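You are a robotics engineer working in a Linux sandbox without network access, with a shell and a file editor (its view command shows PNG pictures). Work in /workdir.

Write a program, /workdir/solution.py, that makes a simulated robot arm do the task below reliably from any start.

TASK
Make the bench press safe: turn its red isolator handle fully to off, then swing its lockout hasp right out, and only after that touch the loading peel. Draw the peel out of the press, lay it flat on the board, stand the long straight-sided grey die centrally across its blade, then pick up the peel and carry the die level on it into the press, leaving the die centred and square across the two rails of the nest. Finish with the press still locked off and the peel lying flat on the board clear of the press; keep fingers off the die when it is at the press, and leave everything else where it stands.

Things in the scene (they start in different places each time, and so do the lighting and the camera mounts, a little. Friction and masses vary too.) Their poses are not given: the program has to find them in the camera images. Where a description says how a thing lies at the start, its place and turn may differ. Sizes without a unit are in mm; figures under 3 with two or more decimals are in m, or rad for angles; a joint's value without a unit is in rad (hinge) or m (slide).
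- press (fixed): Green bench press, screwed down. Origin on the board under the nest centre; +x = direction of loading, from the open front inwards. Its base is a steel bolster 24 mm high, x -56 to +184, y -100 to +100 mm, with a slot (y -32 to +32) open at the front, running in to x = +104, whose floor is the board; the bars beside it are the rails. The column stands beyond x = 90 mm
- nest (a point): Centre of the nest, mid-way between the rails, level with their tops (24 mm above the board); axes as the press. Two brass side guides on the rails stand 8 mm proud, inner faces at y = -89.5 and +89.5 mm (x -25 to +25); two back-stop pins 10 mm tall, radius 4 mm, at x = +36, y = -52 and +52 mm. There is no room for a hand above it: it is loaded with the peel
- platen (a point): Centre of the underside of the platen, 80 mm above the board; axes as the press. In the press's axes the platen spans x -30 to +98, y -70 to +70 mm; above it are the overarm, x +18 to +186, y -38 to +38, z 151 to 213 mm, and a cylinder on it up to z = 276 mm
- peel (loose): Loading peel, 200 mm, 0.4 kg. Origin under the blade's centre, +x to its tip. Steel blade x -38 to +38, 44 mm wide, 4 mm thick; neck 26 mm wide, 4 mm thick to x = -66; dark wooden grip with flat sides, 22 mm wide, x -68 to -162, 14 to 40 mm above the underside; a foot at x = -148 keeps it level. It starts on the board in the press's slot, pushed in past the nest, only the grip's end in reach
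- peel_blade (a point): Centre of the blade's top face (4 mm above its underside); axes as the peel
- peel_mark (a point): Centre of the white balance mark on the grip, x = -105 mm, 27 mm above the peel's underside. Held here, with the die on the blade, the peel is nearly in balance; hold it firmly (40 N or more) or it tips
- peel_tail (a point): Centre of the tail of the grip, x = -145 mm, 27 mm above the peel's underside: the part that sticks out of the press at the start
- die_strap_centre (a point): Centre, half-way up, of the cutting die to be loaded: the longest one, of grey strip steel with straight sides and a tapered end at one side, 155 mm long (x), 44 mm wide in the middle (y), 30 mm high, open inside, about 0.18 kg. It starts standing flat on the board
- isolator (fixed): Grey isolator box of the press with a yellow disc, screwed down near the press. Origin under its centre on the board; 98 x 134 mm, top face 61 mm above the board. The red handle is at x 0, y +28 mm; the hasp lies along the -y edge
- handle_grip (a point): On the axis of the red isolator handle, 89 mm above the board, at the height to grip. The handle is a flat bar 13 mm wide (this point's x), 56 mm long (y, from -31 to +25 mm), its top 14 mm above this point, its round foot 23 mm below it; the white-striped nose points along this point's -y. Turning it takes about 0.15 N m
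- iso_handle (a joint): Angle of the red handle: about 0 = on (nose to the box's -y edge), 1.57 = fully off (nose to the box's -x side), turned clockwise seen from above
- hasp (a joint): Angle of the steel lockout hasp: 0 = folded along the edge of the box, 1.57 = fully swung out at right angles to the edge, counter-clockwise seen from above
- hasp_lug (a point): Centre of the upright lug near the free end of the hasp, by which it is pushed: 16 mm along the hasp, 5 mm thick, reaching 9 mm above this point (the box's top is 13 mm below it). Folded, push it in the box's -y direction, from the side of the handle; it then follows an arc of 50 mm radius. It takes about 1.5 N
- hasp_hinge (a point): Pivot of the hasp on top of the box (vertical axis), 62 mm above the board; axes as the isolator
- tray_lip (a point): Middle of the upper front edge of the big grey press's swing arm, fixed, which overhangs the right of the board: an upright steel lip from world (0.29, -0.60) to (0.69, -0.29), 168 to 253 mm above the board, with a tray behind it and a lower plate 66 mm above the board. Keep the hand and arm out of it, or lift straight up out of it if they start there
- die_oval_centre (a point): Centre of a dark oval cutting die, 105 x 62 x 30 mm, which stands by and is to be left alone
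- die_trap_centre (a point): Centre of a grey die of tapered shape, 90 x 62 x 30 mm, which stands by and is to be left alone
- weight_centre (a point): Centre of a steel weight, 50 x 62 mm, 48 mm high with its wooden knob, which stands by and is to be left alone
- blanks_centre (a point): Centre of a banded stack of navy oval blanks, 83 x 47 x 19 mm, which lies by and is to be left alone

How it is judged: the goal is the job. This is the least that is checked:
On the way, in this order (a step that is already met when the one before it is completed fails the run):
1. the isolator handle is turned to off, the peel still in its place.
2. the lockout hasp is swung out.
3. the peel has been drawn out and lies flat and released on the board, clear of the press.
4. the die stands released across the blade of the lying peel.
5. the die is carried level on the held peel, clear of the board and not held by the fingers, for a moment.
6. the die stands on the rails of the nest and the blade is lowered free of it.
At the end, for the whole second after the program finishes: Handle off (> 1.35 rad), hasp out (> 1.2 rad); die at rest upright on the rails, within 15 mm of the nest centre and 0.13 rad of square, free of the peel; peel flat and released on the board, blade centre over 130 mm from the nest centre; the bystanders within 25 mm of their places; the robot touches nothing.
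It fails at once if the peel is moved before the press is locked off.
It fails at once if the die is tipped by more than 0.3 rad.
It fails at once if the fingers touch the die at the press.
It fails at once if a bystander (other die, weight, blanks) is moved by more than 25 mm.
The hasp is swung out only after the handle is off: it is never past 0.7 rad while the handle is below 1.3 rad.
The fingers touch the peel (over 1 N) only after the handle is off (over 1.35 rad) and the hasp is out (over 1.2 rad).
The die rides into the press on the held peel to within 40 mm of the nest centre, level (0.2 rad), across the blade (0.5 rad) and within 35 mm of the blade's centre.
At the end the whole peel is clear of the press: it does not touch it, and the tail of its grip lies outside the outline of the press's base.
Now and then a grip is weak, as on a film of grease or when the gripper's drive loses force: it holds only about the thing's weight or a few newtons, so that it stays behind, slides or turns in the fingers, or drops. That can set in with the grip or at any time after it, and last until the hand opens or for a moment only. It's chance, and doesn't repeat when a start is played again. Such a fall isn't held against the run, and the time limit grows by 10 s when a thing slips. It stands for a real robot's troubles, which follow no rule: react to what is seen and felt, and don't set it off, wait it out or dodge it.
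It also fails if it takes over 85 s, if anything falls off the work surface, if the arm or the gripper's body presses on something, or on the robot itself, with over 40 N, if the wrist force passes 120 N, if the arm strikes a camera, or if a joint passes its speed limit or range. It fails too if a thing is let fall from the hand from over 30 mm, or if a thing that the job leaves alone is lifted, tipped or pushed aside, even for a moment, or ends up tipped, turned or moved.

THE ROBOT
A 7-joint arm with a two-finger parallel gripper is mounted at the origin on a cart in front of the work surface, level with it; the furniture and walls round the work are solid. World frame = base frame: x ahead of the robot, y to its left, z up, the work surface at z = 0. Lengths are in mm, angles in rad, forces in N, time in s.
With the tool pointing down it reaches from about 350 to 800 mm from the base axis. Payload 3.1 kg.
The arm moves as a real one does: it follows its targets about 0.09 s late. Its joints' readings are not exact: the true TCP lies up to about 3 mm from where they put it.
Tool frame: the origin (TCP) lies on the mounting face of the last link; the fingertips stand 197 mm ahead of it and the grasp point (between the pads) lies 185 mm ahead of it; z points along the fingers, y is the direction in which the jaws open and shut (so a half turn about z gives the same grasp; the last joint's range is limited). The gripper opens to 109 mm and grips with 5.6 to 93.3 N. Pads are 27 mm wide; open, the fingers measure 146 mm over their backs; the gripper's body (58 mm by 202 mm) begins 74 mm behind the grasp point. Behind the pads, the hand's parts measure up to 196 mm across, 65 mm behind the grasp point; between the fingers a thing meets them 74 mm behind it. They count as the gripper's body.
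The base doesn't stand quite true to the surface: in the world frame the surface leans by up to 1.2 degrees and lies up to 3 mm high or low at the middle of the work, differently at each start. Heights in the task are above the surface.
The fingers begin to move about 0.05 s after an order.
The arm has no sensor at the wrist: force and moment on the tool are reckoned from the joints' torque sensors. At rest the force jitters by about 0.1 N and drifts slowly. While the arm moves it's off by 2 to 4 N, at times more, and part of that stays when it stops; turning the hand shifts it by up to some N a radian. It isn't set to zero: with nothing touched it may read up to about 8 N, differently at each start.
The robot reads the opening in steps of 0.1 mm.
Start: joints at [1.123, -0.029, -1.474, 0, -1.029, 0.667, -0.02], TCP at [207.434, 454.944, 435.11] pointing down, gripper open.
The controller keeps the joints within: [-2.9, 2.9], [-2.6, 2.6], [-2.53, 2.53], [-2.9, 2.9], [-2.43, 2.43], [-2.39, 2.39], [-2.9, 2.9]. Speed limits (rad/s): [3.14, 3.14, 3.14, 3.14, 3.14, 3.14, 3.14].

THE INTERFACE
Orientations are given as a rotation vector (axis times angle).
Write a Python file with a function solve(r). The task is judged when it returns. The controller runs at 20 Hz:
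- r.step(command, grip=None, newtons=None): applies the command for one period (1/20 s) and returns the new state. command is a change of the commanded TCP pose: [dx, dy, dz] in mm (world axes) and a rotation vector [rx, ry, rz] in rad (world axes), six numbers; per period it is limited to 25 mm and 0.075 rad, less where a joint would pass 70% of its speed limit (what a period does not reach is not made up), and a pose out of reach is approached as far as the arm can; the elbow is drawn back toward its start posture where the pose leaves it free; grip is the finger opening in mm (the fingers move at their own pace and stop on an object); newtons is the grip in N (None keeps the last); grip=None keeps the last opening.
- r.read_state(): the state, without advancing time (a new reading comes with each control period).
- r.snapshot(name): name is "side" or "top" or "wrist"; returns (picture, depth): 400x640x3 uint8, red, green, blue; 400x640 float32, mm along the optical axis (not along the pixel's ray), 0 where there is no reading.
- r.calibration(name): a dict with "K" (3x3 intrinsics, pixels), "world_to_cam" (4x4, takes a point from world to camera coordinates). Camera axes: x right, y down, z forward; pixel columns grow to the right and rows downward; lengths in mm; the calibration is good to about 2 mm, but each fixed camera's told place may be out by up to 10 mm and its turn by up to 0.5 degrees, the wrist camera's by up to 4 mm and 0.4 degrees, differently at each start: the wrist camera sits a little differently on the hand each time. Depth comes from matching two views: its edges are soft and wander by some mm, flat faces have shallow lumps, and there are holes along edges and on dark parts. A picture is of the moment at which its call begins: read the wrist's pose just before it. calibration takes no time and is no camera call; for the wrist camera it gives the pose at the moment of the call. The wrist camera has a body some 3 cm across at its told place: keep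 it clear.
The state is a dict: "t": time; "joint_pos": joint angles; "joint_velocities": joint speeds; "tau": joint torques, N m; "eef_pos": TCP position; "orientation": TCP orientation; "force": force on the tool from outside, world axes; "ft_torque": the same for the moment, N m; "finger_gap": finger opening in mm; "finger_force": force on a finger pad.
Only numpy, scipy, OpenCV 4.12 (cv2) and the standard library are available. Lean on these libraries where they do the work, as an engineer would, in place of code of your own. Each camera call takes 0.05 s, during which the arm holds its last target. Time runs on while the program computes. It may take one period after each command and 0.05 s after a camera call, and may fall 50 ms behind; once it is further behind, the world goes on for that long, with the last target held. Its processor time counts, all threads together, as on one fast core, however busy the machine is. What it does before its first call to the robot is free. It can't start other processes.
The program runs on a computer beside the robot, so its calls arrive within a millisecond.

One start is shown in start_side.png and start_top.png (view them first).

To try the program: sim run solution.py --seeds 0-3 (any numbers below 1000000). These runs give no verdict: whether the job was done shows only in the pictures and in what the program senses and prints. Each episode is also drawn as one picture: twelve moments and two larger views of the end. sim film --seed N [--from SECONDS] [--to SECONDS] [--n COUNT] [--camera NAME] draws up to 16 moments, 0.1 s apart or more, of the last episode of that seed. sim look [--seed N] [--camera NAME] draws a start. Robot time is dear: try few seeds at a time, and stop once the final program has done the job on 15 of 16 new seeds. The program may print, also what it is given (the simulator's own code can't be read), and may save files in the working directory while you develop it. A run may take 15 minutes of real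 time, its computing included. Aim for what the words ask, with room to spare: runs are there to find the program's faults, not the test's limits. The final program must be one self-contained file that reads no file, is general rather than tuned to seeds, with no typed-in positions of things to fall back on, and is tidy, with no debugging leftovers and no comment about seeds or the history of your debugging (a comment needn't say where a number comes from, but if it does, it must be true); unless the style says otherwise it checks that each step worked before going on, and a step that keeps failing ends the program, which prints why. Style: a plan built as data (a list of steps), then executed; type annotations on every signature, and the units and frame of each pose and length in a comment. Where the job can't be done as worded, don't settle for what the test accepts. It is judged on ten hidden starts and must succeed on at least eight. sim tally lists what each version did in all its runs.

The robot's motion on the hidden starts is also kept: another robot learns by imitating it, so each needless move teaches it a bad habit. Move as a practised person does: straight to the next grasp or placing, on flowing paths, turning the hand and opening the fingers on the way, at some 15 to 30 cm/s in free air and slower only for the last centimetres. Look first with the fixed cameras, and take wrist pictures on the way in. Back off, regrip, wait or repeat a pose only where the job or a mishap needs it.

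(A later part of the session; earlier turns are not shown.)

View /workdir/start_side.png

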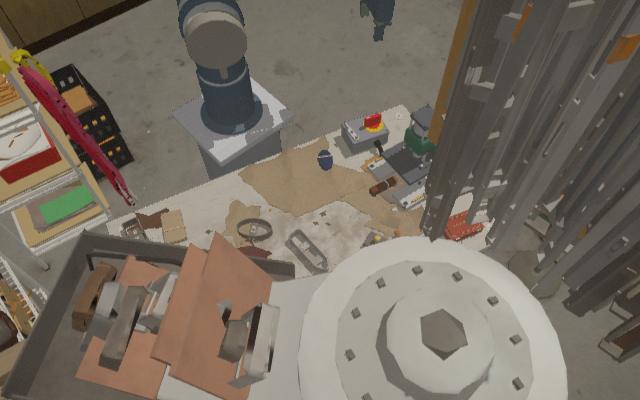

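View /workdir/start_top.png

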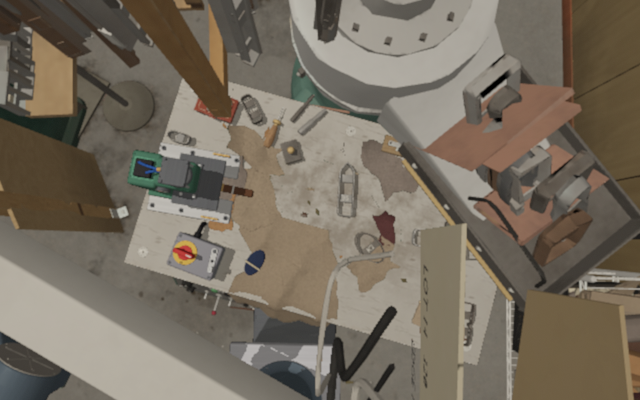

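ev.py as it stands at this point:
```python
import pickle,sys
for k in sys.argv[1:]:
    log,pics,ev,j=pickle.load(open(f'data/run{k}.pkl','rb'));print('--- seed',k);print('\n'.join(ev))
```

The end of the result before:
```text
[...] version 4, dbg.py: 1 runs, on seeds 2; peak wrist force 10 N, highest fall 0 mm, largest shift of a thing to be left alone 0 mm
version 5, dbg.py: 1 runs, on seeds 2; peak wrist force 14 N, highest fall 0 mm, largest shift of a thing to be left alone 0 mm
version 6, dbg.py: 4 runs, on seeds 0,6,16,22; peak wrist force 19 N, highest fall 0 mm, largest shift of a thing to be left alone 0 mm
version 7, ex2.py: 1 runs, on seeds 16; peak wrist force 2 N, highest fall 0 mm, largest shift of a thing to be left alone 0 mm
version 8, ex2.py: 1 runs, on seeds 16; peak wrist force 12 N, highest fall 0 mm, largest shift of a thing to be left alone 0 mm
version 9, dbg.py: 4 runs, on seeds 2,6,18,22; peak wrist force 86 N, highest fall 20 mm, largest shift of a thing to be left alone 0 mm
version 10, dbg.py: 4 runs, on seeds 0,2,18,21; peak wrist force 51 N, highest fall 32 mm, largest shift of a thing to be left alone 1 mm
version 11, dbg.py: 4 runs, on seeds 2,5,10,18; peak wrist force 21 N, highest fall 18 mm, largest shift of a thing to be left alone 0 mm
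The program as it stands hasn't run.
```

```bash
cd /workdir && python3 ev.py 10 18; cat hook.py | head -2; ls pics | tail -20
```

```bash
cd /workdir && cat dbg_tail.py pv.py rp.py tr.py; sim film --seed 18 --from 14 --to 20 --n 16 --camera side
```

```text
--- seed 10
survey ([404.3 245.6 -0.179], [615.2 209.2 1.487], [619.1 255.4 1.487], [479.0 -156.0 2.513], [1.842 1.753 2.566])
0.00 == turn_handle
1.79 find_top_face [400.4 241.7 -0.195]
1.79 handle_angle 0.089
4.54 == check_handle
4.74 handle_angle 1.582
4.74 == swing_hasp
5.39 find_top_face [401.3 241.9 -0.203]
5.39 hasp_angle 0.019
7.89 == check_hasp
8.09 find_top_face [400.6 240.3 -0.204]
8.09 hasp_angle 1.538
8.09 == draw_peel
9.09 find_peel [618.3 247.5 1.490] | [-3.717 -2.991 0.003]
9.09 find_top_face [610.8 197.9 1.454]
10.24 free_place [592.4 41.0 0.854] | [-158.0 -0.000 -0.600]
10.24 is_blocked True
11.24 find_peel [595.1 141.6 1.542] | [-4.446 9.1 0.086]
12.54 == draw_peel
12.94 find_peel [604.1 127.0 1.455] | [-3.232 -0.000 0.000]
14.09 free_place [592.4 41.0 0.854] | [-158.0 -0.000 -0.600]
14.09 is_blocked True
14.44 find_peel [601.8 127.0 1.454] | [0.034 -0.000 0.000]
16.39 == check_peel_clear
16.79 find_peel [593.3 40.6 0.854] | [-0.044 0.000 0.000]
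16.79 == stand_die
16.79 choose_die_hold ([-3.000 0.000 3.142], w44.0) | 128.583
18.14 fit_die ([478.6 -162.0 2.522], -1.753, 1.000)
18.14 choose_die_hold ([-3.000 0.000 3.142], w44.0) | 125.082
20.89 == stand_die
20.89 choose_die_hold ([-3.000 0.000 3.142], w44.0) | 125.065
21.19 fit_die ([479.1 -161.3 2.526], -1.907, 0.948)
21.19 choose_die_hold ([-3.000 0.000 3.142], w44.0) | 125.353
23.84 fit_die ([583.3 23.9 2.431], 55.607, 0.558)
24.84 == check_die_on_blade
25.19 fit_die ([595.1 40.9 2.427], 5.044, 0.688)
25.19 offset_across [1.374 -1.141 0.002]
25.19 == load_die
26.64 find_peel [593.4 40.6 0.854] | [0.022 -0.000 0.000]
26.64 find_die_on_rails None | None
26.64 fit_die ([593.1 40.2 2.426], 4.168, 1.000)
26.64 offset_across [-0.468 -0.099 0.002]
26.64 offset_across [-158.7 -0.837 -0.598]
27.79 is_blocked True
28.34 fit_die ([593.8 40.1 2.424], 27.809, 1.000)
28.69 ##### fault ('load_die', 'x>-140', 'drive', 99)
30.84 == load_die
31.14 find_peel [593.7 41.3 0.854] | [0.657 0.000 0.000]
31.14 find_die_on_rails None | None
31.14 fit_die ([571.9 121.5 2.755], -1.481, 0.338)
31.14 fit_die ([608.2 114.9 3.004], 1.220, 0.429)
31.56 == load_die
31.91 find_peel [594.0 41.7 0.854] | [0.445 0.000 0.000]
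31.91 find_die_on_rails None | None
31.91 fit_die ([574.6 118.2 2.618], 0.000, 0.000)
31.91 fit_die ([608.6 114.7 3.003], 1.046, 0.403)
32.26 == load_die
32.61 find_peel [593.9 41.6 0.854] | [-0.060 -0.000 0.000]
32.61 find_die_on_rails None | None
32.61 fit_die ([569.5 122.0 2.750], -1.681, 0.312)
32.61 fit_die ([607.9 115.3 3.013], 0.935, 0.429)
--- seed 18
survey ([400.1 276.4 0.028], [588.5 233.9 1.441], [595.6 288.2 1.441], [575.0 -186.0 3.875], [2.224 -1.399 -1.897])
0.00 == turn_handle
1.66 find_top_face [390.7 268.8 -0.037]
1.66 handle_angle 0.083
4.51 == check_handle
4.71 handle_angle 1.582
4.71 == swing_hasp
5.36 find_top_face [392.3 268.6 -0.035]
5.36 hasp_angle 0.038
7.86 == check_hasp
8.06 find_top_face [391.4 268.0 -0.038]
8.06 hasp_angle 1.554
8.06 == draw_peel
8.91 find_peel [594.3 276.5 1.402] | [-3.218 -6.847 -0.039]
8.91 find_top_face [583.6 220.7 1.423]
10.06 free_place [575.2 62.3 1.723] | [-158.0 -15.0 0.300]
10.06 is_blocked True
11.11 find_peel [575.4 163.6 1.417] | [-3.244 -0.000 0.000]
13.11 == check_peel_clear
13.51 find_peel [576.4 59.9 1.724] | [-2.619 -0.000 0.000]
13.51 == stand_die
13.51 choose_die_hold ([-3.000 0.000 3.142], w44.0) | 43.691
14.51 fit_die ([571.9 -198.0 3.844], -1.500, 0.987)
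14.51 choose_die_hold ([-3.000 0.000 3.142], w44.0) | 38.026
16.41 ##### fault ('stand_die', 'held>.75', 'drop', 0.4)
17.46 == stand_die
17.46 choose_die_hold ([-3.000 0.000 3.142], w44.0) | 167.201
17.96 fit_die ([639.3 -43.7 3.351], 0.000, 0.000)
17.96 fit_die ([636.3 -49.7 3.456], 0.000, 0.000)
18.81 fit_die ([636.3 -49.7 3.456], 0.000, 0.000)
18.81 == stand_die
18.81 choose_die_hold ([-3.000 0.000 3.142], w44.0) | 167.201
19.36 fit_die ([630.3 -49.7 0.314], 0.000, 0.000)
19.36 fit_die ([636.3 -49.7 3.456], 0.000, 0.000)
20.21 fit_die ([636.3 -49.7 3.456], 0.000, 0.000)
20.21 == stand_die
20.21 choose_die_hold ([-3.000 0.000 3.142], w44.0) | 167.201
20.76 fit_die ([639.3 -43.7 3.351], 0.000, 0.000)
20.76 fit_die ([636.3 -49.7 3.456], 0.000, 0.000)
21.66 fit_die ([636.3 -49.7 3.456], 0.000, 0.000)
_TABLE={-43.15: [('load_die', 'held>0', 'grease', 99), ('load_die', 'x>-130', 'grease', 99), ('load_die', 'x>-100', 'drive', 99)], -38.82: [('stand_die', 'held>.75', 'drop', 0.4), ('load_die', 'x>-35', 'drop', 0.4)], -65.59: [('load_die', 'x>-140', 'drive', 99), ('load_die', 'x>-105', 'grease', 0.3), ('park_peel', 'z>45', 'grease', 99)], -52.82: [('draw_peel', 'held>0', 'grease', 99), ('stand_die', 'z<60 and held>1', 'drop', 0.3), ('load_die', 'x>-95', 'drop', 0.4)]}

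film_31_0.png
film_31_16.png
film_31_22.png
film_31_6.png
film_32_16.png
film_33_16.png
film_37_18.png
film_37_2.png
film_37_22.png
film_37_6.png
film_41_0.png
film_41_18.png
film_41_2.png
film_41_21.png
film_45_10.png
film_45_18.png
film_45_2.png
film_45_5.png
film_7_2.png
part_0_16.png
```

```text

# ---------------- debug wrapper ----------------
import pickle as _pk, time as _tm, os as _os
_solve = solve
_EV = []
class _Rec:
    def __init__(s, r): s.r = r; s.log = []; s.pics = []
    def read_state(s): return s.r.read_state()
    def calibration(s, n): s.c = s.r.calibration(n); return s.c
    def snapshot(s, n):
        st = s.r.read_state(); p, z = s.r.snapshot(n); s.pics.append((n, p, z.copy(), s.c, st, _A[0].world_to_board.copy())); return p, z
    def step(s, c, g=None, n=None):
        if _HOOK: g, n = _HOOK(s, g, n)
        st = s.r.step(c, g, n); s.log.append((np.array(c), g, n, st, _A[0].sent.copy())); return st
_HOOK = None
_A = []; _J = []
def _fmt(v):
    if isinstance(v, tuple): return '(' + ', '.join(_fmt(x) for x in v) + ')'
    if isinstance(v, np.ndarray): return '[' + ' '.join(f'{x:.3f}' if abs(x) < 7 else f'{x:.1f}' for x in v.ravel()) + ']'
    if isinstance(v, (float, np.floating)): return f'{v:.3f}'
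    if isinstance(v, DieGrip): return f'w{v.width}'
    return str(v)
def _trace(name, pre=None):
    f = globals()[name]
    def g(*a, **k):
        try: v = f(*a, **k)
        except Mishap as e: _EV.append(f'{_A[0].state["t"]:.2f} {name} !! {e}'); raise
        _EV.append(f'{_A[0].state["t"]:.2f} {name} {_fmt(v)}' + (' | ' + _fmt(pre(a, v)) if pre else '')); return v
    globals()[name] = g
for _n in ('find_top_face', 'handle_angle', 'hasp_angle', 'fit_die', 'is_blocked', 'offset_across'): _trace(_n)
_trace('choose_die_hold', lambda a, v: lip_room(compose(a[0].die.pose, v[0]))[0])
_trace('find_peel', lambda a, v: relative(a[1], v))
_trace('free_place', lambda a, v: relative(a[0].press, v))
_trace('find_die_on_rails', lambda a, v: None if v is None else relative(a[1], v))
_sv = survey
def survey(arm):
    j = _sv(arm); _J.append(j); _EV.append('survey ' + _fmt((j.isolator, j.press, j.peel.pose, j.die.pose, arm.camera_error))); return j
_ai = Arm.__init__
def _init(s, r): _A[:] = [s]; _ai(s, r)
Arm.__init__ = _init
def _mark(name, f):
    def g(job):
        _EV.append(f'{job.arm.state["t"]:.2f} == {name}'); _PH[0] = (name, job.arm.state["t"]); return f(job)
    return g
_PH = [None]
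PLAN = [Step(s.name, _mark(s.act.__name__, s.act), _mark(s.check.__name__, s.check)) for s in PLAN]
#HOOK
def solve(r):
    rec = _Rec(r); _EV.clear(); _J.clear()
    try: _solve(rec)
    finally:
        key = str(_tm.time_ns() % 10**12) + str(_os.getpid())
        for n in ('top', 'side'):
            c = r.calibration(n); rec.pics.append((n, *r.snapshot(n), c, r.read_state(), _A[0].world_to_board))
        print('KEY', key)
        j = _J[0] if _J else None
        _pk.dump((rec.log, rec.pics, _EV, j and dict(press=j.press, die=j.die.pose, peel=j.peel.pose, iso=j.isolator, cam=_A[0].camera_error)), open(f'data/r{key}.pkl', 'wb'))
import sys
from ld import *
log,pics,ev,j=pickle.load(open(f'data/run{sys.argv[1]}.pkl','rb'))
W=[p for p in pics if p[0]=='wrist'][1:]
idx=[int(a) for a in sys.argv[2:]] or range(len(W))
l=[]
for i in idx:
    n,p,z,c,s,B=W[i];P=cloud(z,c);h=P@B[2,:3]+B[2,3];h[z==0]=np.nan
    im=p[:300,:,::-1].copy();cv2.putText(im,f'{i} t={s["t"]:.2f}',(5,20),0,.6,(0,255,255),2)
    l.append(np.hstack([im,cm(h,-5,110)[:300]]) if len(sys.argv)>2 else im)
if len(sys.argv)>2: cv2.imwrite('a.png',np.vstack(l))
else:
    while len(l)%3:l.append(l[0]*0)
    cv2.imwrite('a.png',np.vstack([np.hstack(l[i:i+3]) for i in range(0,len(l),3)]))
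import solution as S,pickle,numpy as np,cv2
from scipy.spatial.transform import Rotation as R
np.set_printoptions(precision=3,suppress=True,linewidth=200)
def views(k):
    log,pics,ev,j=pickle.load(open(f'data/run{k}.pkl','rb'));W=[p for p in pics if p[0]=='wrist'][1:]
    class F:
        def read_state(s): return s.w[4]
        def calibration(s,n): return s.w[3]
        def snapshot(s,n): return s.w[1].copy(),s.w[2].copy()
        def step(s,*a): return s.w[4]
    f=F();f.w=W[0];arm=S.Arm(f);arm.camera_error=j['cam'];arm.force_limit=1e9;out=[]
    for i,w in enumerate(W):
        f.w=w;arm.world_to_board=W[min(i+1,len(W)-1)][5];v=arm.look();v.state=w[4];v.hand=arm.now();out.append(v)
    return out,j,log
import sys,pickle,numpy as np
from scipy.spatial.transform import Rotation as R
np.set_printoptions(precision=1,suppress=True,linewidth=200)
log,pics,ev,j=pickle.load(open(f'data/run{sys.argv[1]}.pkl','rb'));B=pics[-1][5]
for c,g,n,s,sent in log:
    if float(sys.argv[2])<=s['t']<=float(sys.argv[3]):
        M=R.from_rotvec(s['orientation']).as_matrix();p=s['eef_pos']+185*M[:,2]
        print(f"{s['t']:.2f}",B[:3,:3]@p+B[:3,3],f'{np.arctan2(-M[1,0],-M[0,0]):.3f} lag',sent[:3]-p,f'{sent[3]:.3f}','F',s['force'],'M',np.array2string(s['ft_torque'],precision=2),f"gap {s['finger_gap']:.1f} ff {s['finger_force']:.1f}")
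picture: /workdir/pics/part_1_18.png
```

View /workdir/pics/part_1_18.png

```bash
cd /workdir && python3 pv.py 18 && cp a.png c.png && python3 pv.py 10 5 7 && python3 tr.py 10 27.7 30.9
```

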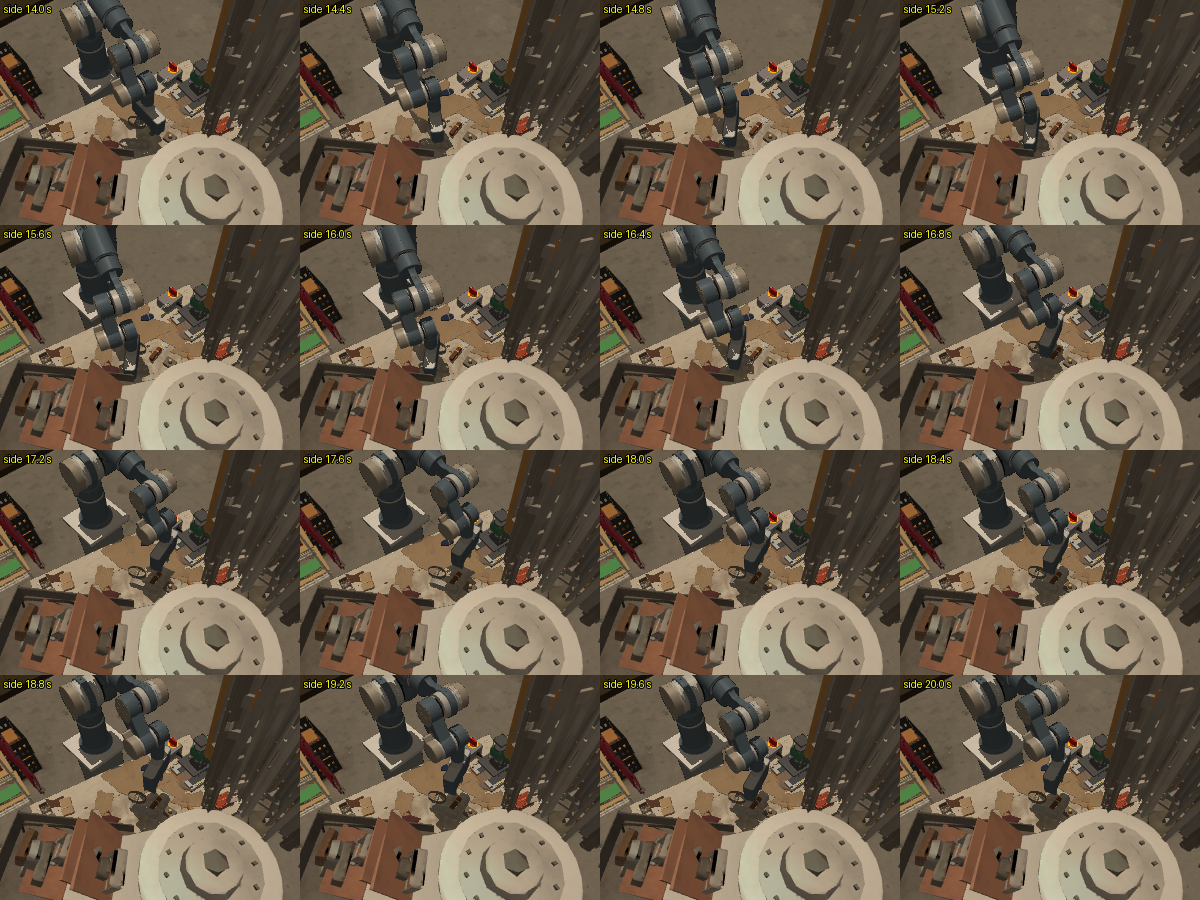

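```text
27.74 [524.8 -38.6  25.3] 0.854 lag [-0.4  0.  -0.3] 0.854 F [2.2 5.4 6.7] M [-0.03  0.31 -0.52] gap 21.7 ff 80.0
27.79 [524.8 -38.6  25.3] 0.854 lag [-0.4  0.  -0.3] 0.854 F [2.2 5.3 6. ] M [-0.    0.3  -0.52] gap 21.7 ff 80.0
27.84 [524.8 -38.6  25.3] 0.854 lag [-0.4  0.  -0.3] 0.854 F [2.2 5.2 6.1] M [-0.03  0.31 -0.52] gap 21.7 ff 80.0
27.89 [524.8 -38.6  25.3] 0.854 lag [-0.4  0.  -0.2] 0.854 F [2.1 5.2 6.2] M [-0.02  0.31 -0.52] gap 21.7 ff 80.0
27.94 [524.8 -38.6  25.3] 0.854 lag [-0.4  0.   0.1] 0.854 F [2.3 5.3 5.6] M [-0.05  0.32 -0.53] gap 21.7 ff 80.0
27.99 [524.8 -38.6  25.3] 0.854 lag [-0.4  0.   1. ] 0.854 F [2.7 5.4 1.9] M [-0.05  0.18 -0.5 ] gap 21.7 ff 80.0
28.04 [524.4 -38.4  25.4] 0.853 lag [-0.  -0.1  2.6] 0.854 F [ 3.6  5.2 -2.6] M [-0.2   0.17 -0.58] gap 21.7 ff 80.0
28.09 [522.7 -38.2  26.3] 0.853 lag [ 1.7 -0.3  4.1] 0.854 F [ 2.4  6.1 -3.1] M [-0.19  0.46 -0.59] gap 21.7 ff 80.0
28.14 [521.1 -38.   28.6] 0.854 lag [ 3.3 -0.5  4.9] 0.854 F [ 0.5  6.9 -1.8] M [-0.02  0.61 -0.48] gap 21.7 ff 80.0
28.19 [521.3 -38.   32.3] 0.854 lag [ 3.1 -0.5  5. ] 0.854 F [-0.   5.8 -2. ] M [ 0.01  0.46 -0.33] gap 21.7 ff 80.0
28.24 [522.8 -38.2  37.2] 0.854 lag [ 1.6 -0.4  4.2] 0.854 F [ 3.   6.1 -2.4] M [-0.25  0.52 -0.7 ] gap 21.7 ff 80.0
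28.29 [524.5 -38.3  42.4] 0.854 lag [-0.2 -0.2  3.1] 0.854 F [ 2.9  6.5 -2.3] M [-0.38  0.34 -0.58] gap 21.7 ff 80.0
28.34 [525.5 -38.4  47.4] 0.854 lag [-1.  -0.1  2.2] 0.855 F [ 0.9  7.  -1.5] M [-0.3   0.11 -0.25] gap 21.7 ff 80.0
28.44 [526.5 -38.4  55.9] 0.865 lag [-0.8  0.5 -1. ] 0.867 F [ 0.8  5.3 -0.7] M [-0.23  0.46 -0.48] gap 21.7 ff 80.0
28.49 [528.3 -38.3  58.4] 0.882 lag [0.4 1.6 0.6] 0.897 F [ 1.1  4.7 -1.4] M [-0.25  0.22 -0.33] gap 21.7 ff 80.0
28.54 [529.8 -37.2  60.6] 0.911 lag [ 2.6  2.  -0. ] 0.933 F [ 1.8  6.6 -2.4] M [-0.46  0.77 -0.87] gap 21.7 ff 80.0
28.59 [533.1 -35.4  62.9] 0.950 lag [ 4.   2.2 -1.4] 0.980 F [-3.   6.1 -1.4] M [-0.32  0.42 -0.12] gap 21.7 ff 80.0
28.64 [539.  -33.5  64. ] 0.998 lag [ 3.8  2.6 -2.2] 1.034 F [ 0.8  6.4 -1.4] M [-0.38  0.4  -0.54] gap 21.7 ff 80.0
28.69 [545.2 -31.2  64.3] 1.052 lag [ 3.5  2.8 -2.3] 1.093 F [ 0.4  6.6 -2.2] M [-0.49  0.17 -0.41] gap 21.7 ff 80.0
28.74 [551.1 -28.5  64. ] 1.110 lag [ 3.8  2.7 -2. ] 1.153 F [ 0.9  5.8 -0.1] M [-0.    0.35 -0.52] gap 22.0 ff 5.6
28.79 [556.8 -25.8  63.5] 1.169 lag [ 4.2  2.5 -1.6] 1.213 F [ 1.2  4.5 -2.8] M [-0.19  0.26 -0.51] gap 22.0 ff 5.6
28.84 [562.5 -23.4  63. ] 1.226 lag [ 4.4  2.5 -1.1] 1.270 F [-0.3  3.4 -0.8] M [-0.1   0.19 -0.36] gap 22.0 ff 5.6
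28.89 [568.4 -21.1  62.9] 1.279 lag [ 3.5  2.3 -0.9] 1.320 F [2.6 3.7 0.2] M [-0.08  0.37 -0.71] gap 22.0 ff 5.6
28.94 [573.6 -19.   62.7] 1.321 lag [ 1.8  1.6 -0.7] 1.353 F [1.5 5.8 0.8] M [-0.11  0.13 -0.58] gap 22.0 ff 5.6
28.99 [576.7 -17.5  62.4] 1.345 lag [-0.1  0.7 -0.4] 1.365 F [3.1 4.2 1.1] M [ 0.28  0.21 -0.51] gap 22.0 ff 5.6
29.04 [577.3 -17.1  62. ] 1.349 lag [-1.9 -0.3  0. ] 1.353 F [ 3.7  4.7 -0.3] M [ 0.13  0.06 -0.61] gap 22.0 ff 5.6
29.09 [575.1 -17.5  61.8] 1.332 lag [-3.1 -1.3  0.3] 1.320 F [2.9 4.3 0.5] M [ 0.19  0.3  -0.61] gap 22.0 ff 5.6
29.14 [571.1 -18.4  61.6] 1.297 lag [-4.1 -2.5  0.5] 1.270 F [2.4 5.4 0.7] M [ 0.4   0.25 -0.51] gap 22.0 ff 5.6
29.19 [565.4 -20.4  61.6] 1.249 lag [-4.4 -2.9  0.5] 1.213 F [2.1 4.4 0.3] M [ 0.38  0.39 -0.58] gap 22.0 ff 5.6
29.24 [559.1 -23.1  61.9] 1.194 lag [-4.2 -2.8  0.2] 1.153 F [ 1.6  6.5 -0.1] M [-0.12  0.51 -0.78] gap 22.0 ff 5.6
29.29 [552.8 -25.7  62.2] 1.136 lag [-4.  -2.7 -0.2] 1.093 F [ 0.5  6.4 -0.7] M [-0.18  0.39 -0.58] gap 22.0 ff 5.6
29.34 [546.8 -28.2  62.6] 1.077 lag [-4.  -2.6 -0.6] 1.034 F [-0.3  6.1 -1.7] M [-0.34  0.2  -0.38] gap 22.0 ff 5.6
29.39 [541.1 -30.7  62.8] 1.021 lag [-4.  -2.4 -1.1] 0.980 F [0.8 6.7 0.4] M [-0.1   0.39 -0.57] gap 22.0 ff 5.6
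29.44 [536.1 -33.   62.9] 0.971 lag [-3.7 -2.1 -1.9] 0.933 F [-0.7  6.2 -2. ] M [-0.5   0.13 -0.28] gap 22.0 ff 5.6
29.49 [531.9 -35.   62.5] 0.928 lag [-3.2 -1.7 -2.7] 0.897 F [1.6 6.1 0.4] M [-0.16  0.47 -0.66] gap 22.0 ff 5.6
29.54 [528.8 -36.4  61.5] 0.897 lag [-2.6 -1.3 -3.6] 0.873 F [-0.7  6.   1.6] M [ 0.09  0.24 -0.27] gap 22.0 ff 5.6
29.59 [527.  -37.3  59.8] 0.876 lag [-2.1 -0.9 -4.4] 0.860 F [-0.4  5.4  1.9] M [ 0.18  0.17 -0.21] gap 22.0 ff 5.6
29.64 [525.8 -37.8  57.4] 0.863 lag [-1.4 -0.6 -4.7] 0.855 F [-0.2  5.   1.8] M [ 0.21  0.11 -0.15] gap 22.0 ff 5.6
29.69 [524.9 -37.9  54.3] 0.857 lag [-0.6 -0.6 -4.7] 0.854 F [-0.5  4.6  0.1] M [-0.05  0.2  -0.23] gap 22.0 ff 5.6
29.74 [525.  -37.9  51. ] 0.855 lag [-0.8 -0.6 -4.5] 0.854 F [1.2 4.  0.5] M [ 0.15  0.19 -0.34] gap 22.0 ff 5.6
29.79 [525.3 -37.9  47.3] 0.854 lag [-1.1 -0.6 -3.9] 0.854 F [ 1.9  6.4 -1. ] M [-0.33  0.11 -0.45] gap 22.0 ff 5.6
29.84 [525.1 -38.   43.4] 0.854 lag [-0.8 -0.5 -3.1] 0.854 F [0.9 5.1 1.4] M [ 0.22  0.09 -0.28] gap 22.0 ff 5.6
29.89 [524.5 -38.   39.7] 0.854 lag [-0.2 -0.5 -2.3] 0.854 F [1.7 5.7 0.7] M [ 0.09  0.2  -0.48] gap 22.0 ff 5.6
29.94 [524.  -38.   36.4] 0.854 lag [ 0.3 -0.5 -1.7] 0.854 F [-0.1  6.7  0.7] M [ 0.02  0.05 -0.2 ] gap 22.0 ff 5.6
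29.99 [523.7 -38.1  33.6] 0.854 lag [ 0.6 -0.4 -1.1] 0.854 F [0.7 6.1 0.5] M [ 0.02  0.14 -0.33] gap 22.0 ff 5.6
30.04 [523.7 -38.2  31.5] 0.854 lag [ 0.6 -0.3 -0.8] 0.854 F [0.8 5.7 0.8] M [ 0.12  0.16 -0.34] gap 22.0 ff 5.6
30.09 [523.9 -38.2  29.8] 0.854 lag [ 0.4 -0.3 -0.6] 0.854 F [ 1.1  6.1 -0.1] M [-0.05  0.16 -0.38] gap 22.0 ff 5.6
30.14 [524.1 -38.3  28.6] 0.854 lag [ 0.3 -0.2 -0.6] 0.854 F [0.9 5.5 0.6] M [ 0.09  0.14 -0.3 ] gap 22.0 ff 5.6
30.19 [524.2 -38.3  27.8] 0.854 lag [ 0.1 -0.2 -0.8] 0.854 F [ 0.3  5.5 12.2] M [-0.1   0.4  -0.39] gap 22.0 ff 5.6
30.24 [524.7 -38.4  27.8] 0.854 lag [-0.4 -0.1 -1.8] 0.854 F [1.1 4.4 7.5] M [-0.03  0.61 -0.51] gap 21.7 ff 80.0
30.29 [525.4 -38.6  27.5] 0.853 lag [-1.2  0.3  0.4] 0.854 F [4.3 4.7 3.5] M [ 0.11  0.17 -0.61] gap 26.1 ff 0.0
30.34 [524.5 -38.5  27.1] 0.853 lag [-0.3  0.2  0.7] 0.854 F [0.7 6.  2.8] M [-0.05  0.31 -0.4 ] gap 32.8 ff 0.0
30.39 [524.8 -38.5  27.3] 0.853 lag [-0.6  0.2  0.6] 0.854 F [1.3 6.5 3.4] M [-0.02  0.19 -0.38] gap 35.6 ff 0.0
30.44 [525.1 -38.5  27.6] 0.853 lag [-0.9  0.2  0.4] 0.854 F [0.9 6.8 3.8] M [-0.07  0.13 -0.3 ] gap 36.5 ff 0.0
30.49 [525.1 -38.5  27.8] 0.853 lag [-0.9  0.2  0.8] 0.854 F [1.5 7.  4.1] M [ 0.02  0.21 -0.4 ] gap 36.9 ff 0.0
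30.54 [524.6 -38.4  28.4] 0.853 lag [-0.4  0.1  2. ] 0.854 F [2.4 6.8 2.7] M [-0.12  0.17 -0.46] gap 37.0 ff 0.0
30.59 [523.1 -38.3  29.8] 0.853 lag [ 1.2 -0.   3.7] 0.854 F [1.3 5.  2.2] M [ 0.03  0.24 -0.41] gap 37.0 ff 0.0
30.64 [521.8 -38.1  32.9] 0.853 lag [ 2.4 -0.2  5.4] 0.854 F [-1.4  6.3  0.7] M [-0.26  0.01  0.  ] gap 37.0 ff 0.0
30.69 [521.7 -38.1  38.1] 0.853 lag [ 2.6 -0.3  6.3] 0.854 F [-0.7  6.8  1.9] M [-0.1   0.11 -0.14] gap 37.0 ff 0.0
30.74 [522.6 -38.1  45.4] 0.853 lag [ 1.7 -0.2  6.3] 0.854 F [1.9 6.7 2.5] M [-0.11  0.29 -0.53] gap 37.1 ff 0.0
30.79 [523.9 -38.2  53.9] 0.853 lag [ 0.4 -0.1  5.6] 0.854 F [0.7 4.2 1.1] M [-0.2   0.07 -0.21] gap 37.1 ff 0.0
30.84 [525.  -38.3  62.8] 0.854 lag [-0.8 -0.1  4.7] 0.854 F [2.1 6.7 3.8] M [-0.07  0.23 -0.49] gap 37.1 ff 0.0
30.89 [525.6 -38.3  71.4] 0.854 lag [-1.3 -0.   3.9] 0.854 F [2.2 6.6 3.5] M [-0.15  0.23 -0.49] gap 37.1 ff 0.0
```

View /workdir/c.png

View /workdir/a.png

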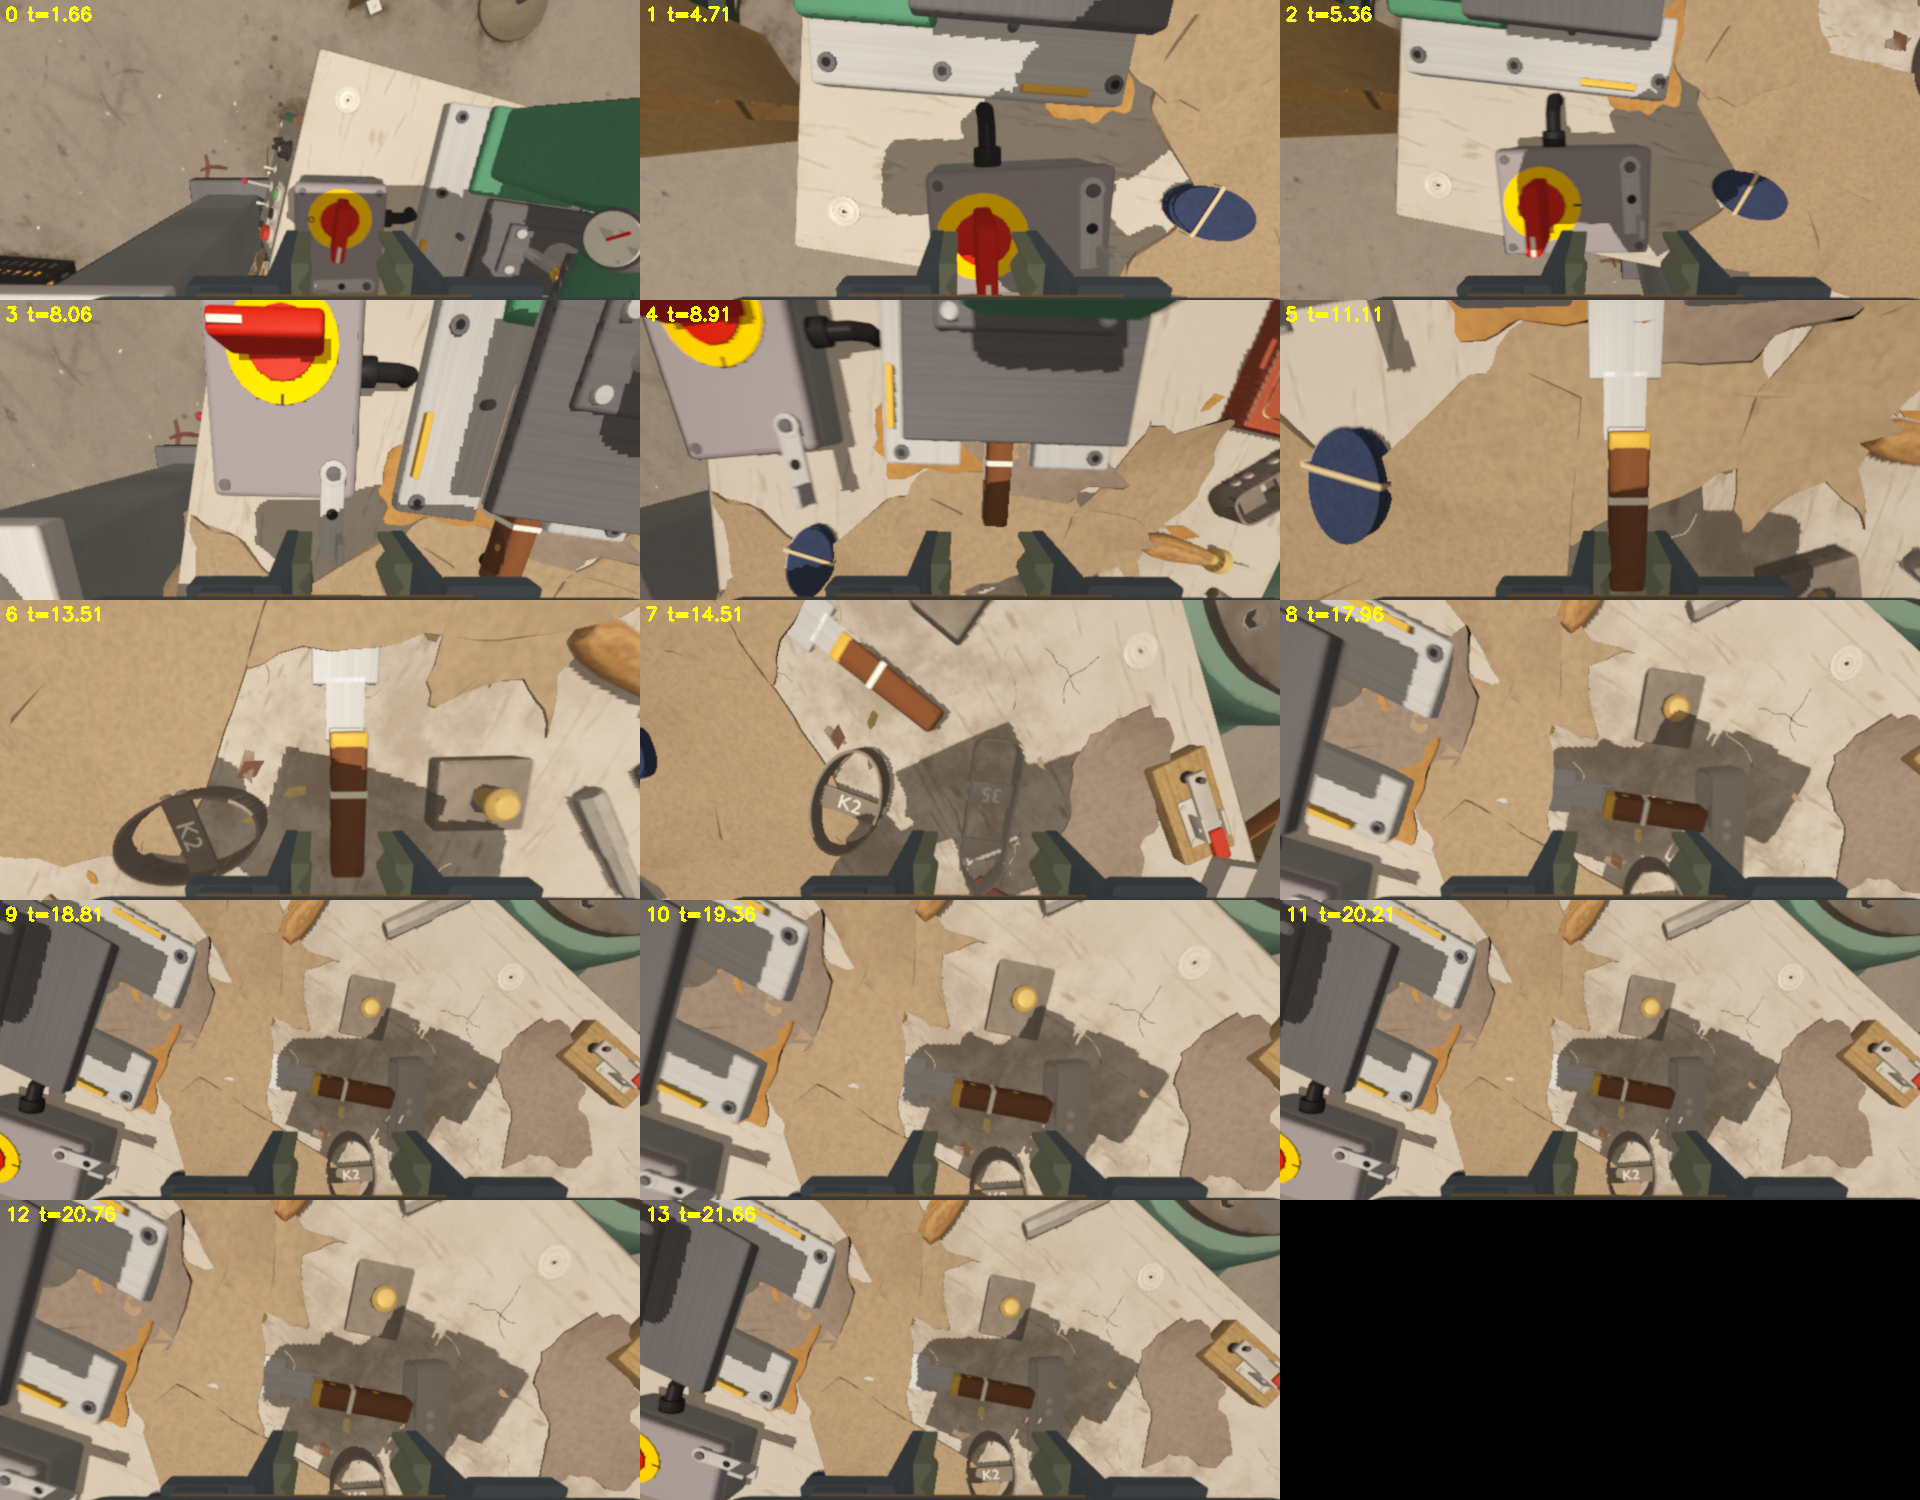

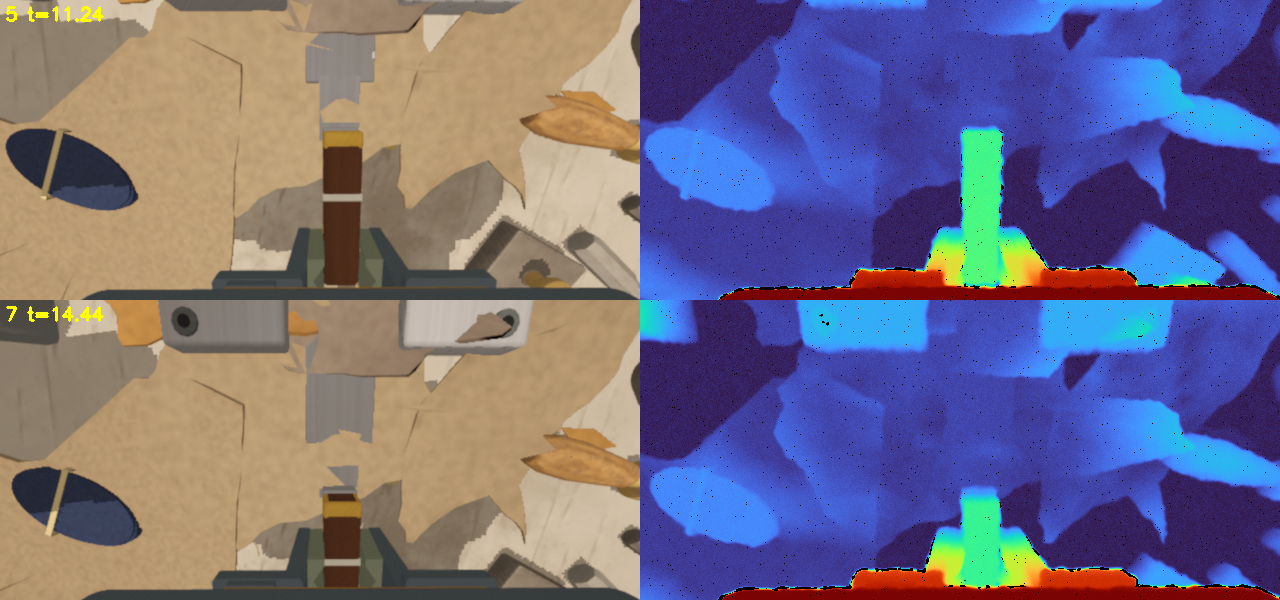

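```bash
cd /workdir && cat t_survey.py; ls data | grep run; cat > t_peel.py <<'E'
from rp import *
import re,glob
raw=[]
fo=S.fit_outline
def f(*a):
    v=fo(*a);raw.append(v);return v
S.fit_outline=f
for p in sorted(glob.glob('data/run*.pkl')):
    k=int(re.findall(r'\d+',p)[0])
    try: V,j,log=views(k)
    except Exception as e: print(k,e);continue
    ev=pickle.load(open(p,'rb'))[2]
    for e in ev:
        m=re.match(r'([\d.]+) find_peel \[(.*?)\] \| \[(.*?)\]',e)
        if not m: continue
        t=float(m[1]);pose=np.array(m[2].split(),float);rel=np.array(m[3].split(),float)
        g=S.compose(pose,S.inverse(rel))
        v=min(V,key=lambda v:abs(v.state['t']-t))
        held=v.state['finger_gap']<25
        try:
            S.find_peel(v,g,v.hand[1]-25 if held else 0)
            print(k,t,'held' if held else '    ',f'h={v.hand[1]:.0f}',S.relative(S.compose(g,(-105,0,0)),S.compose(raw[-1][0],(-105,0,0))),round(raw[-1][1],2))
        except S.Mishap as x: print(k,t,x)
E
python3 t_peel.py
```

```text
import solution as S, pickle, os, time, numpy as np, cv2, sys
np.set_printoptions(precision=2,suppress=True)
class Fake:
    def __init__(s,d): s.d=d
    def read_state(s): return s.d['state']
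    def calibration(s,n): return s.d[n][2]
    def snapshot(s,n): return s.d[n][0].copy(),s.d[n][1].copy()
l=[]
for k in range(100):
    if not os.path.exists(f'data/start{k}.pkl'): continue
    d=pickle.load(open(f'data/start{k}.pkl','rb'));t=time.process_time()
    arm=S.Arm(Fake(d))
    sc=[];o=S.DieFilter.search
    def w(self,*a,**kw):
        r=o(self,*a,**kw);sc.append(round(r[1]));return r
    S.DieFilter.search=w
    try: j=S.survey(arm)
    except S.Mishap as e: print(k,e);continue
    finally: S.DieFilter.search=o
    t=time.process_time()-t;t2=time.process_time()
    sh=S.PEEL_SHAPE+S.PEEL_FINGER_ROOM+S.DIE_ROOM
    pl=S.free_place(j,sh);j.peel.hold=np.array([-147,0,0.]);bl=S.is_blocked(j,j.in_press(S.BLADE_OUT),pl);t2=time.process_time()-t2
    j.peel0=j.peel.pose;j.peel.pose=pl;arm.go(S.compose(pl,(-147,0,0)),100,200);t2=time.process_time();h=S.choose_die_hold(j,np.empty((0,2)))[0];t2=time.process_time()-t2
    print(k,f'{t:.2f} {t2:.3f}',j.isolator,j.press,S.relative(j.press,j.peel0)[:2],j.die.pose,sc,S.relative(j.press,pl),S.clearance(j,pl[None],sh,True),bl,h,round(S.lip_room(S.compose(j.die.pose,h))[0]))
    top=arm.picture('top');top.level(S.fit_board(top.low_points(),3.))
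    im=top.plan_view(top.rgb[...,::-1],j.grid,20.).astype(np.uint8);im[j.clutter>0]=im[j.clutter>0]//2+np.array([0,0,120],np.uint8)
    im=cv2.resize(im,None,fx=1.6,fy=1.6)
    def dr(p,o,c): cv2.polylines(im,[((S.from_frame(p,o)-j.grid.corner)/3*1.6+.3).round().astype(np.int32)[:,::-1].copy()],True,c)
    dr(j.isolator,S.BOX_OUTLINE,(255,255,0));dr(j.press,S.BOLSTER_OUTLINE,(255,255,0));dr(j.peel0,S.GRIP_OUTLINE,(0,255,255));dr(j.die.pose,S.DIE_OUTLINE,(0,255,0))
    for q in sh: dr(pl,q,(255,0,0))
    im=im[::-1,::-1].copy();cv2.putText(im,str(k),(5,20),0,.7,(0,255,255),2);l.append(im)
while len(l)%12: l.append(l[0]*0)
for n,i in zip('abcdefg',range(0,len(l),12)): cv2.imwrite(n+'.png',np.vstack([np.hstack(l[a:a+3]) for a in range(i,i+12,3)]))
run0.pkl
run10.pkl
run16.pkl
run18.pkl
run2.pkl
run21.pkl
run22.pkl
run5.pkl
run6.pkl
0 9.34      h=110 [-3.087 -3.172  0.004] 1.0
0 13.34      h=44 [-2.301  0.517  0.008] 1.0
0 20.34      h=113 [-0.054  1.693 -0.027] 0.94
0 25.89      h=105 [-0.575  0.447 -0.02 ] 0.92
0 31.44      h=43 [0.42 0.31 0.02] 1.0
10 9.09      h=110 [-3.741 -3.326  0.003] 0.94
10 11.24 held h=32 [-4.087 -0.015  0.086] 0.86
10 12.94      h=107 [-3.246  0.305  0.032] 0.92
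10 14.44 held h=27 [ 0.037 -0.984  0.02 ] 0.96
10 16.79      h=44 [-0.009  0.534 -0.006] 1.0
10 26.64      h=113 [ 0.014  1.403 -0.022] 0.88
10 31.14      h=104 [ 0.673  0.426 -0.025] 1.0
10 31.91      h=119 [ 0.407  0.132 -0.023] 0.95
10 32.61      h=119 [0.007 0.221 0.023] 0.96
16 9.53      h=111 [-2.169 -1.152 -0.01 ] 0.98
16 13.03      h=47 [ 2.155 -0.488 -0.006] 1.0
16 21.88      h=113 [-0.11  -0.214  0.033] 0.94
16 27.43      h=44 [-0.202  0.43  -0.017] 1.0
18 8.91      h=111 [-3.096 -2.783 -0.039] 0.99
18 11.11 held h=32 [-3.241 -0.074  0.034] 0.98
18 13.51      h=43 [-2.656  0.612  0.016] 1.0
2 9.03      h=111 [-4.895 -4.989 -0.003] 0.94
2 11.18 held h=32 [-2.848 -0.992 -0.007] 0.88
2 13.48      h=45 [-1.685 -0.452 -0.002] 0.98
2 20.68      h=112 [-0.445 -0.134  0.015] 0.9
2 24.23      h=104 [ 1.403 -1.651 -0.009] 0.94
2 28.13      h=105 [-0.495 -0.693  0.014] 0.97
2 30.73      h=105 [ 0.104  0.297 -0.008] 0.98
2 35.88      h=44 [-0.591 -1.017 -0.016] 0.99
21 9.21      h=112 [-2.158 -3.639 -0.039] 0.95
21 11.36 held h=32 [-4.063  0.303  0.005] 1.0
21 13.76      h=45 [-4.018 -0.209  0.004] 1.0
21 20.56      h=113 [ 1.383 -1.43  -0.003] 0.96
21 24.06      h=106 [-30.58   37.672  -0.202] 0.99
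21 24.86      h=119 [ 0.171  0.176 -0.049] 0.95
21 27.66      h=44 [ 0.21  -0.673  0.015] 0.99
21 36.96      h=112 [-0.238  0.262 -0.005] 0.97
21 42.31      h=107 [89.965 -1.701 -0.021] 0.99
21 46.31      h=43 [-2.365  0.118 -0.016] 1.0
22 9.11      h=110 [-5.358 -2.377 -0.016] 0.98
22 12.86      h=43 [-3.614 -0.039 -0.002] 0.92
22 19.51      h=112 [ 1.242 -0.051  0.041] 0.89
22 24.06      h=109 [-29.266   1.301  -0.004] 0.94
22 24.76      h=120 [-0.006  0.259  0.03 ] 0.95
22 28.01      h=43 [-0.018 -0.278  0.003] 0.99
22 33.91      h=112 [0.094 0.92  0.004] 0.92
22 39.46      h=43 [-0.293 -0.375  0.013] 1.0
5 8.93      h=111 [-1.505 -2.83  -0.044] 0.93
5 12.72      h=44 [-1.689 -0.266  0.   ] 0.99
5 19.62      h=111 [-0.706 -0.082  0.02 ] 0.94
5 23.62      h=109 [-53.705  -3.71    0.02 ] 0.82
5 24.38      h=120 [ 1.     0.352 -0.037] 0.93
5 27.43      h=43 [-0.33   0.41  -0.001] 1.0
5 34.33      h=111 [ 0.071 -1.376 -0.017] 0.91
5 40.08      h=43 [-0.046  0.06  -0.002] 0.99
6 14.39      h=111 [-8.545 -1.26  -0.04 ] 0.99
6 16.54      h=43 [22.903  2.645  0.023] 1.0
6 17.14      h=121 [-0.782  0.906  0.006] 0.89
6 20.84      h=43 [-1.851 -0.51   0.004] 0.98
6 28.59      h=111 [ 0.618 -0.338 -0.038] 0.93
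6 33.84      h=105 [-0.544  0.502  0.01 ] 0.94
6 39.19      h=43 [-0.639  0.188 -0.016] 1.0
```

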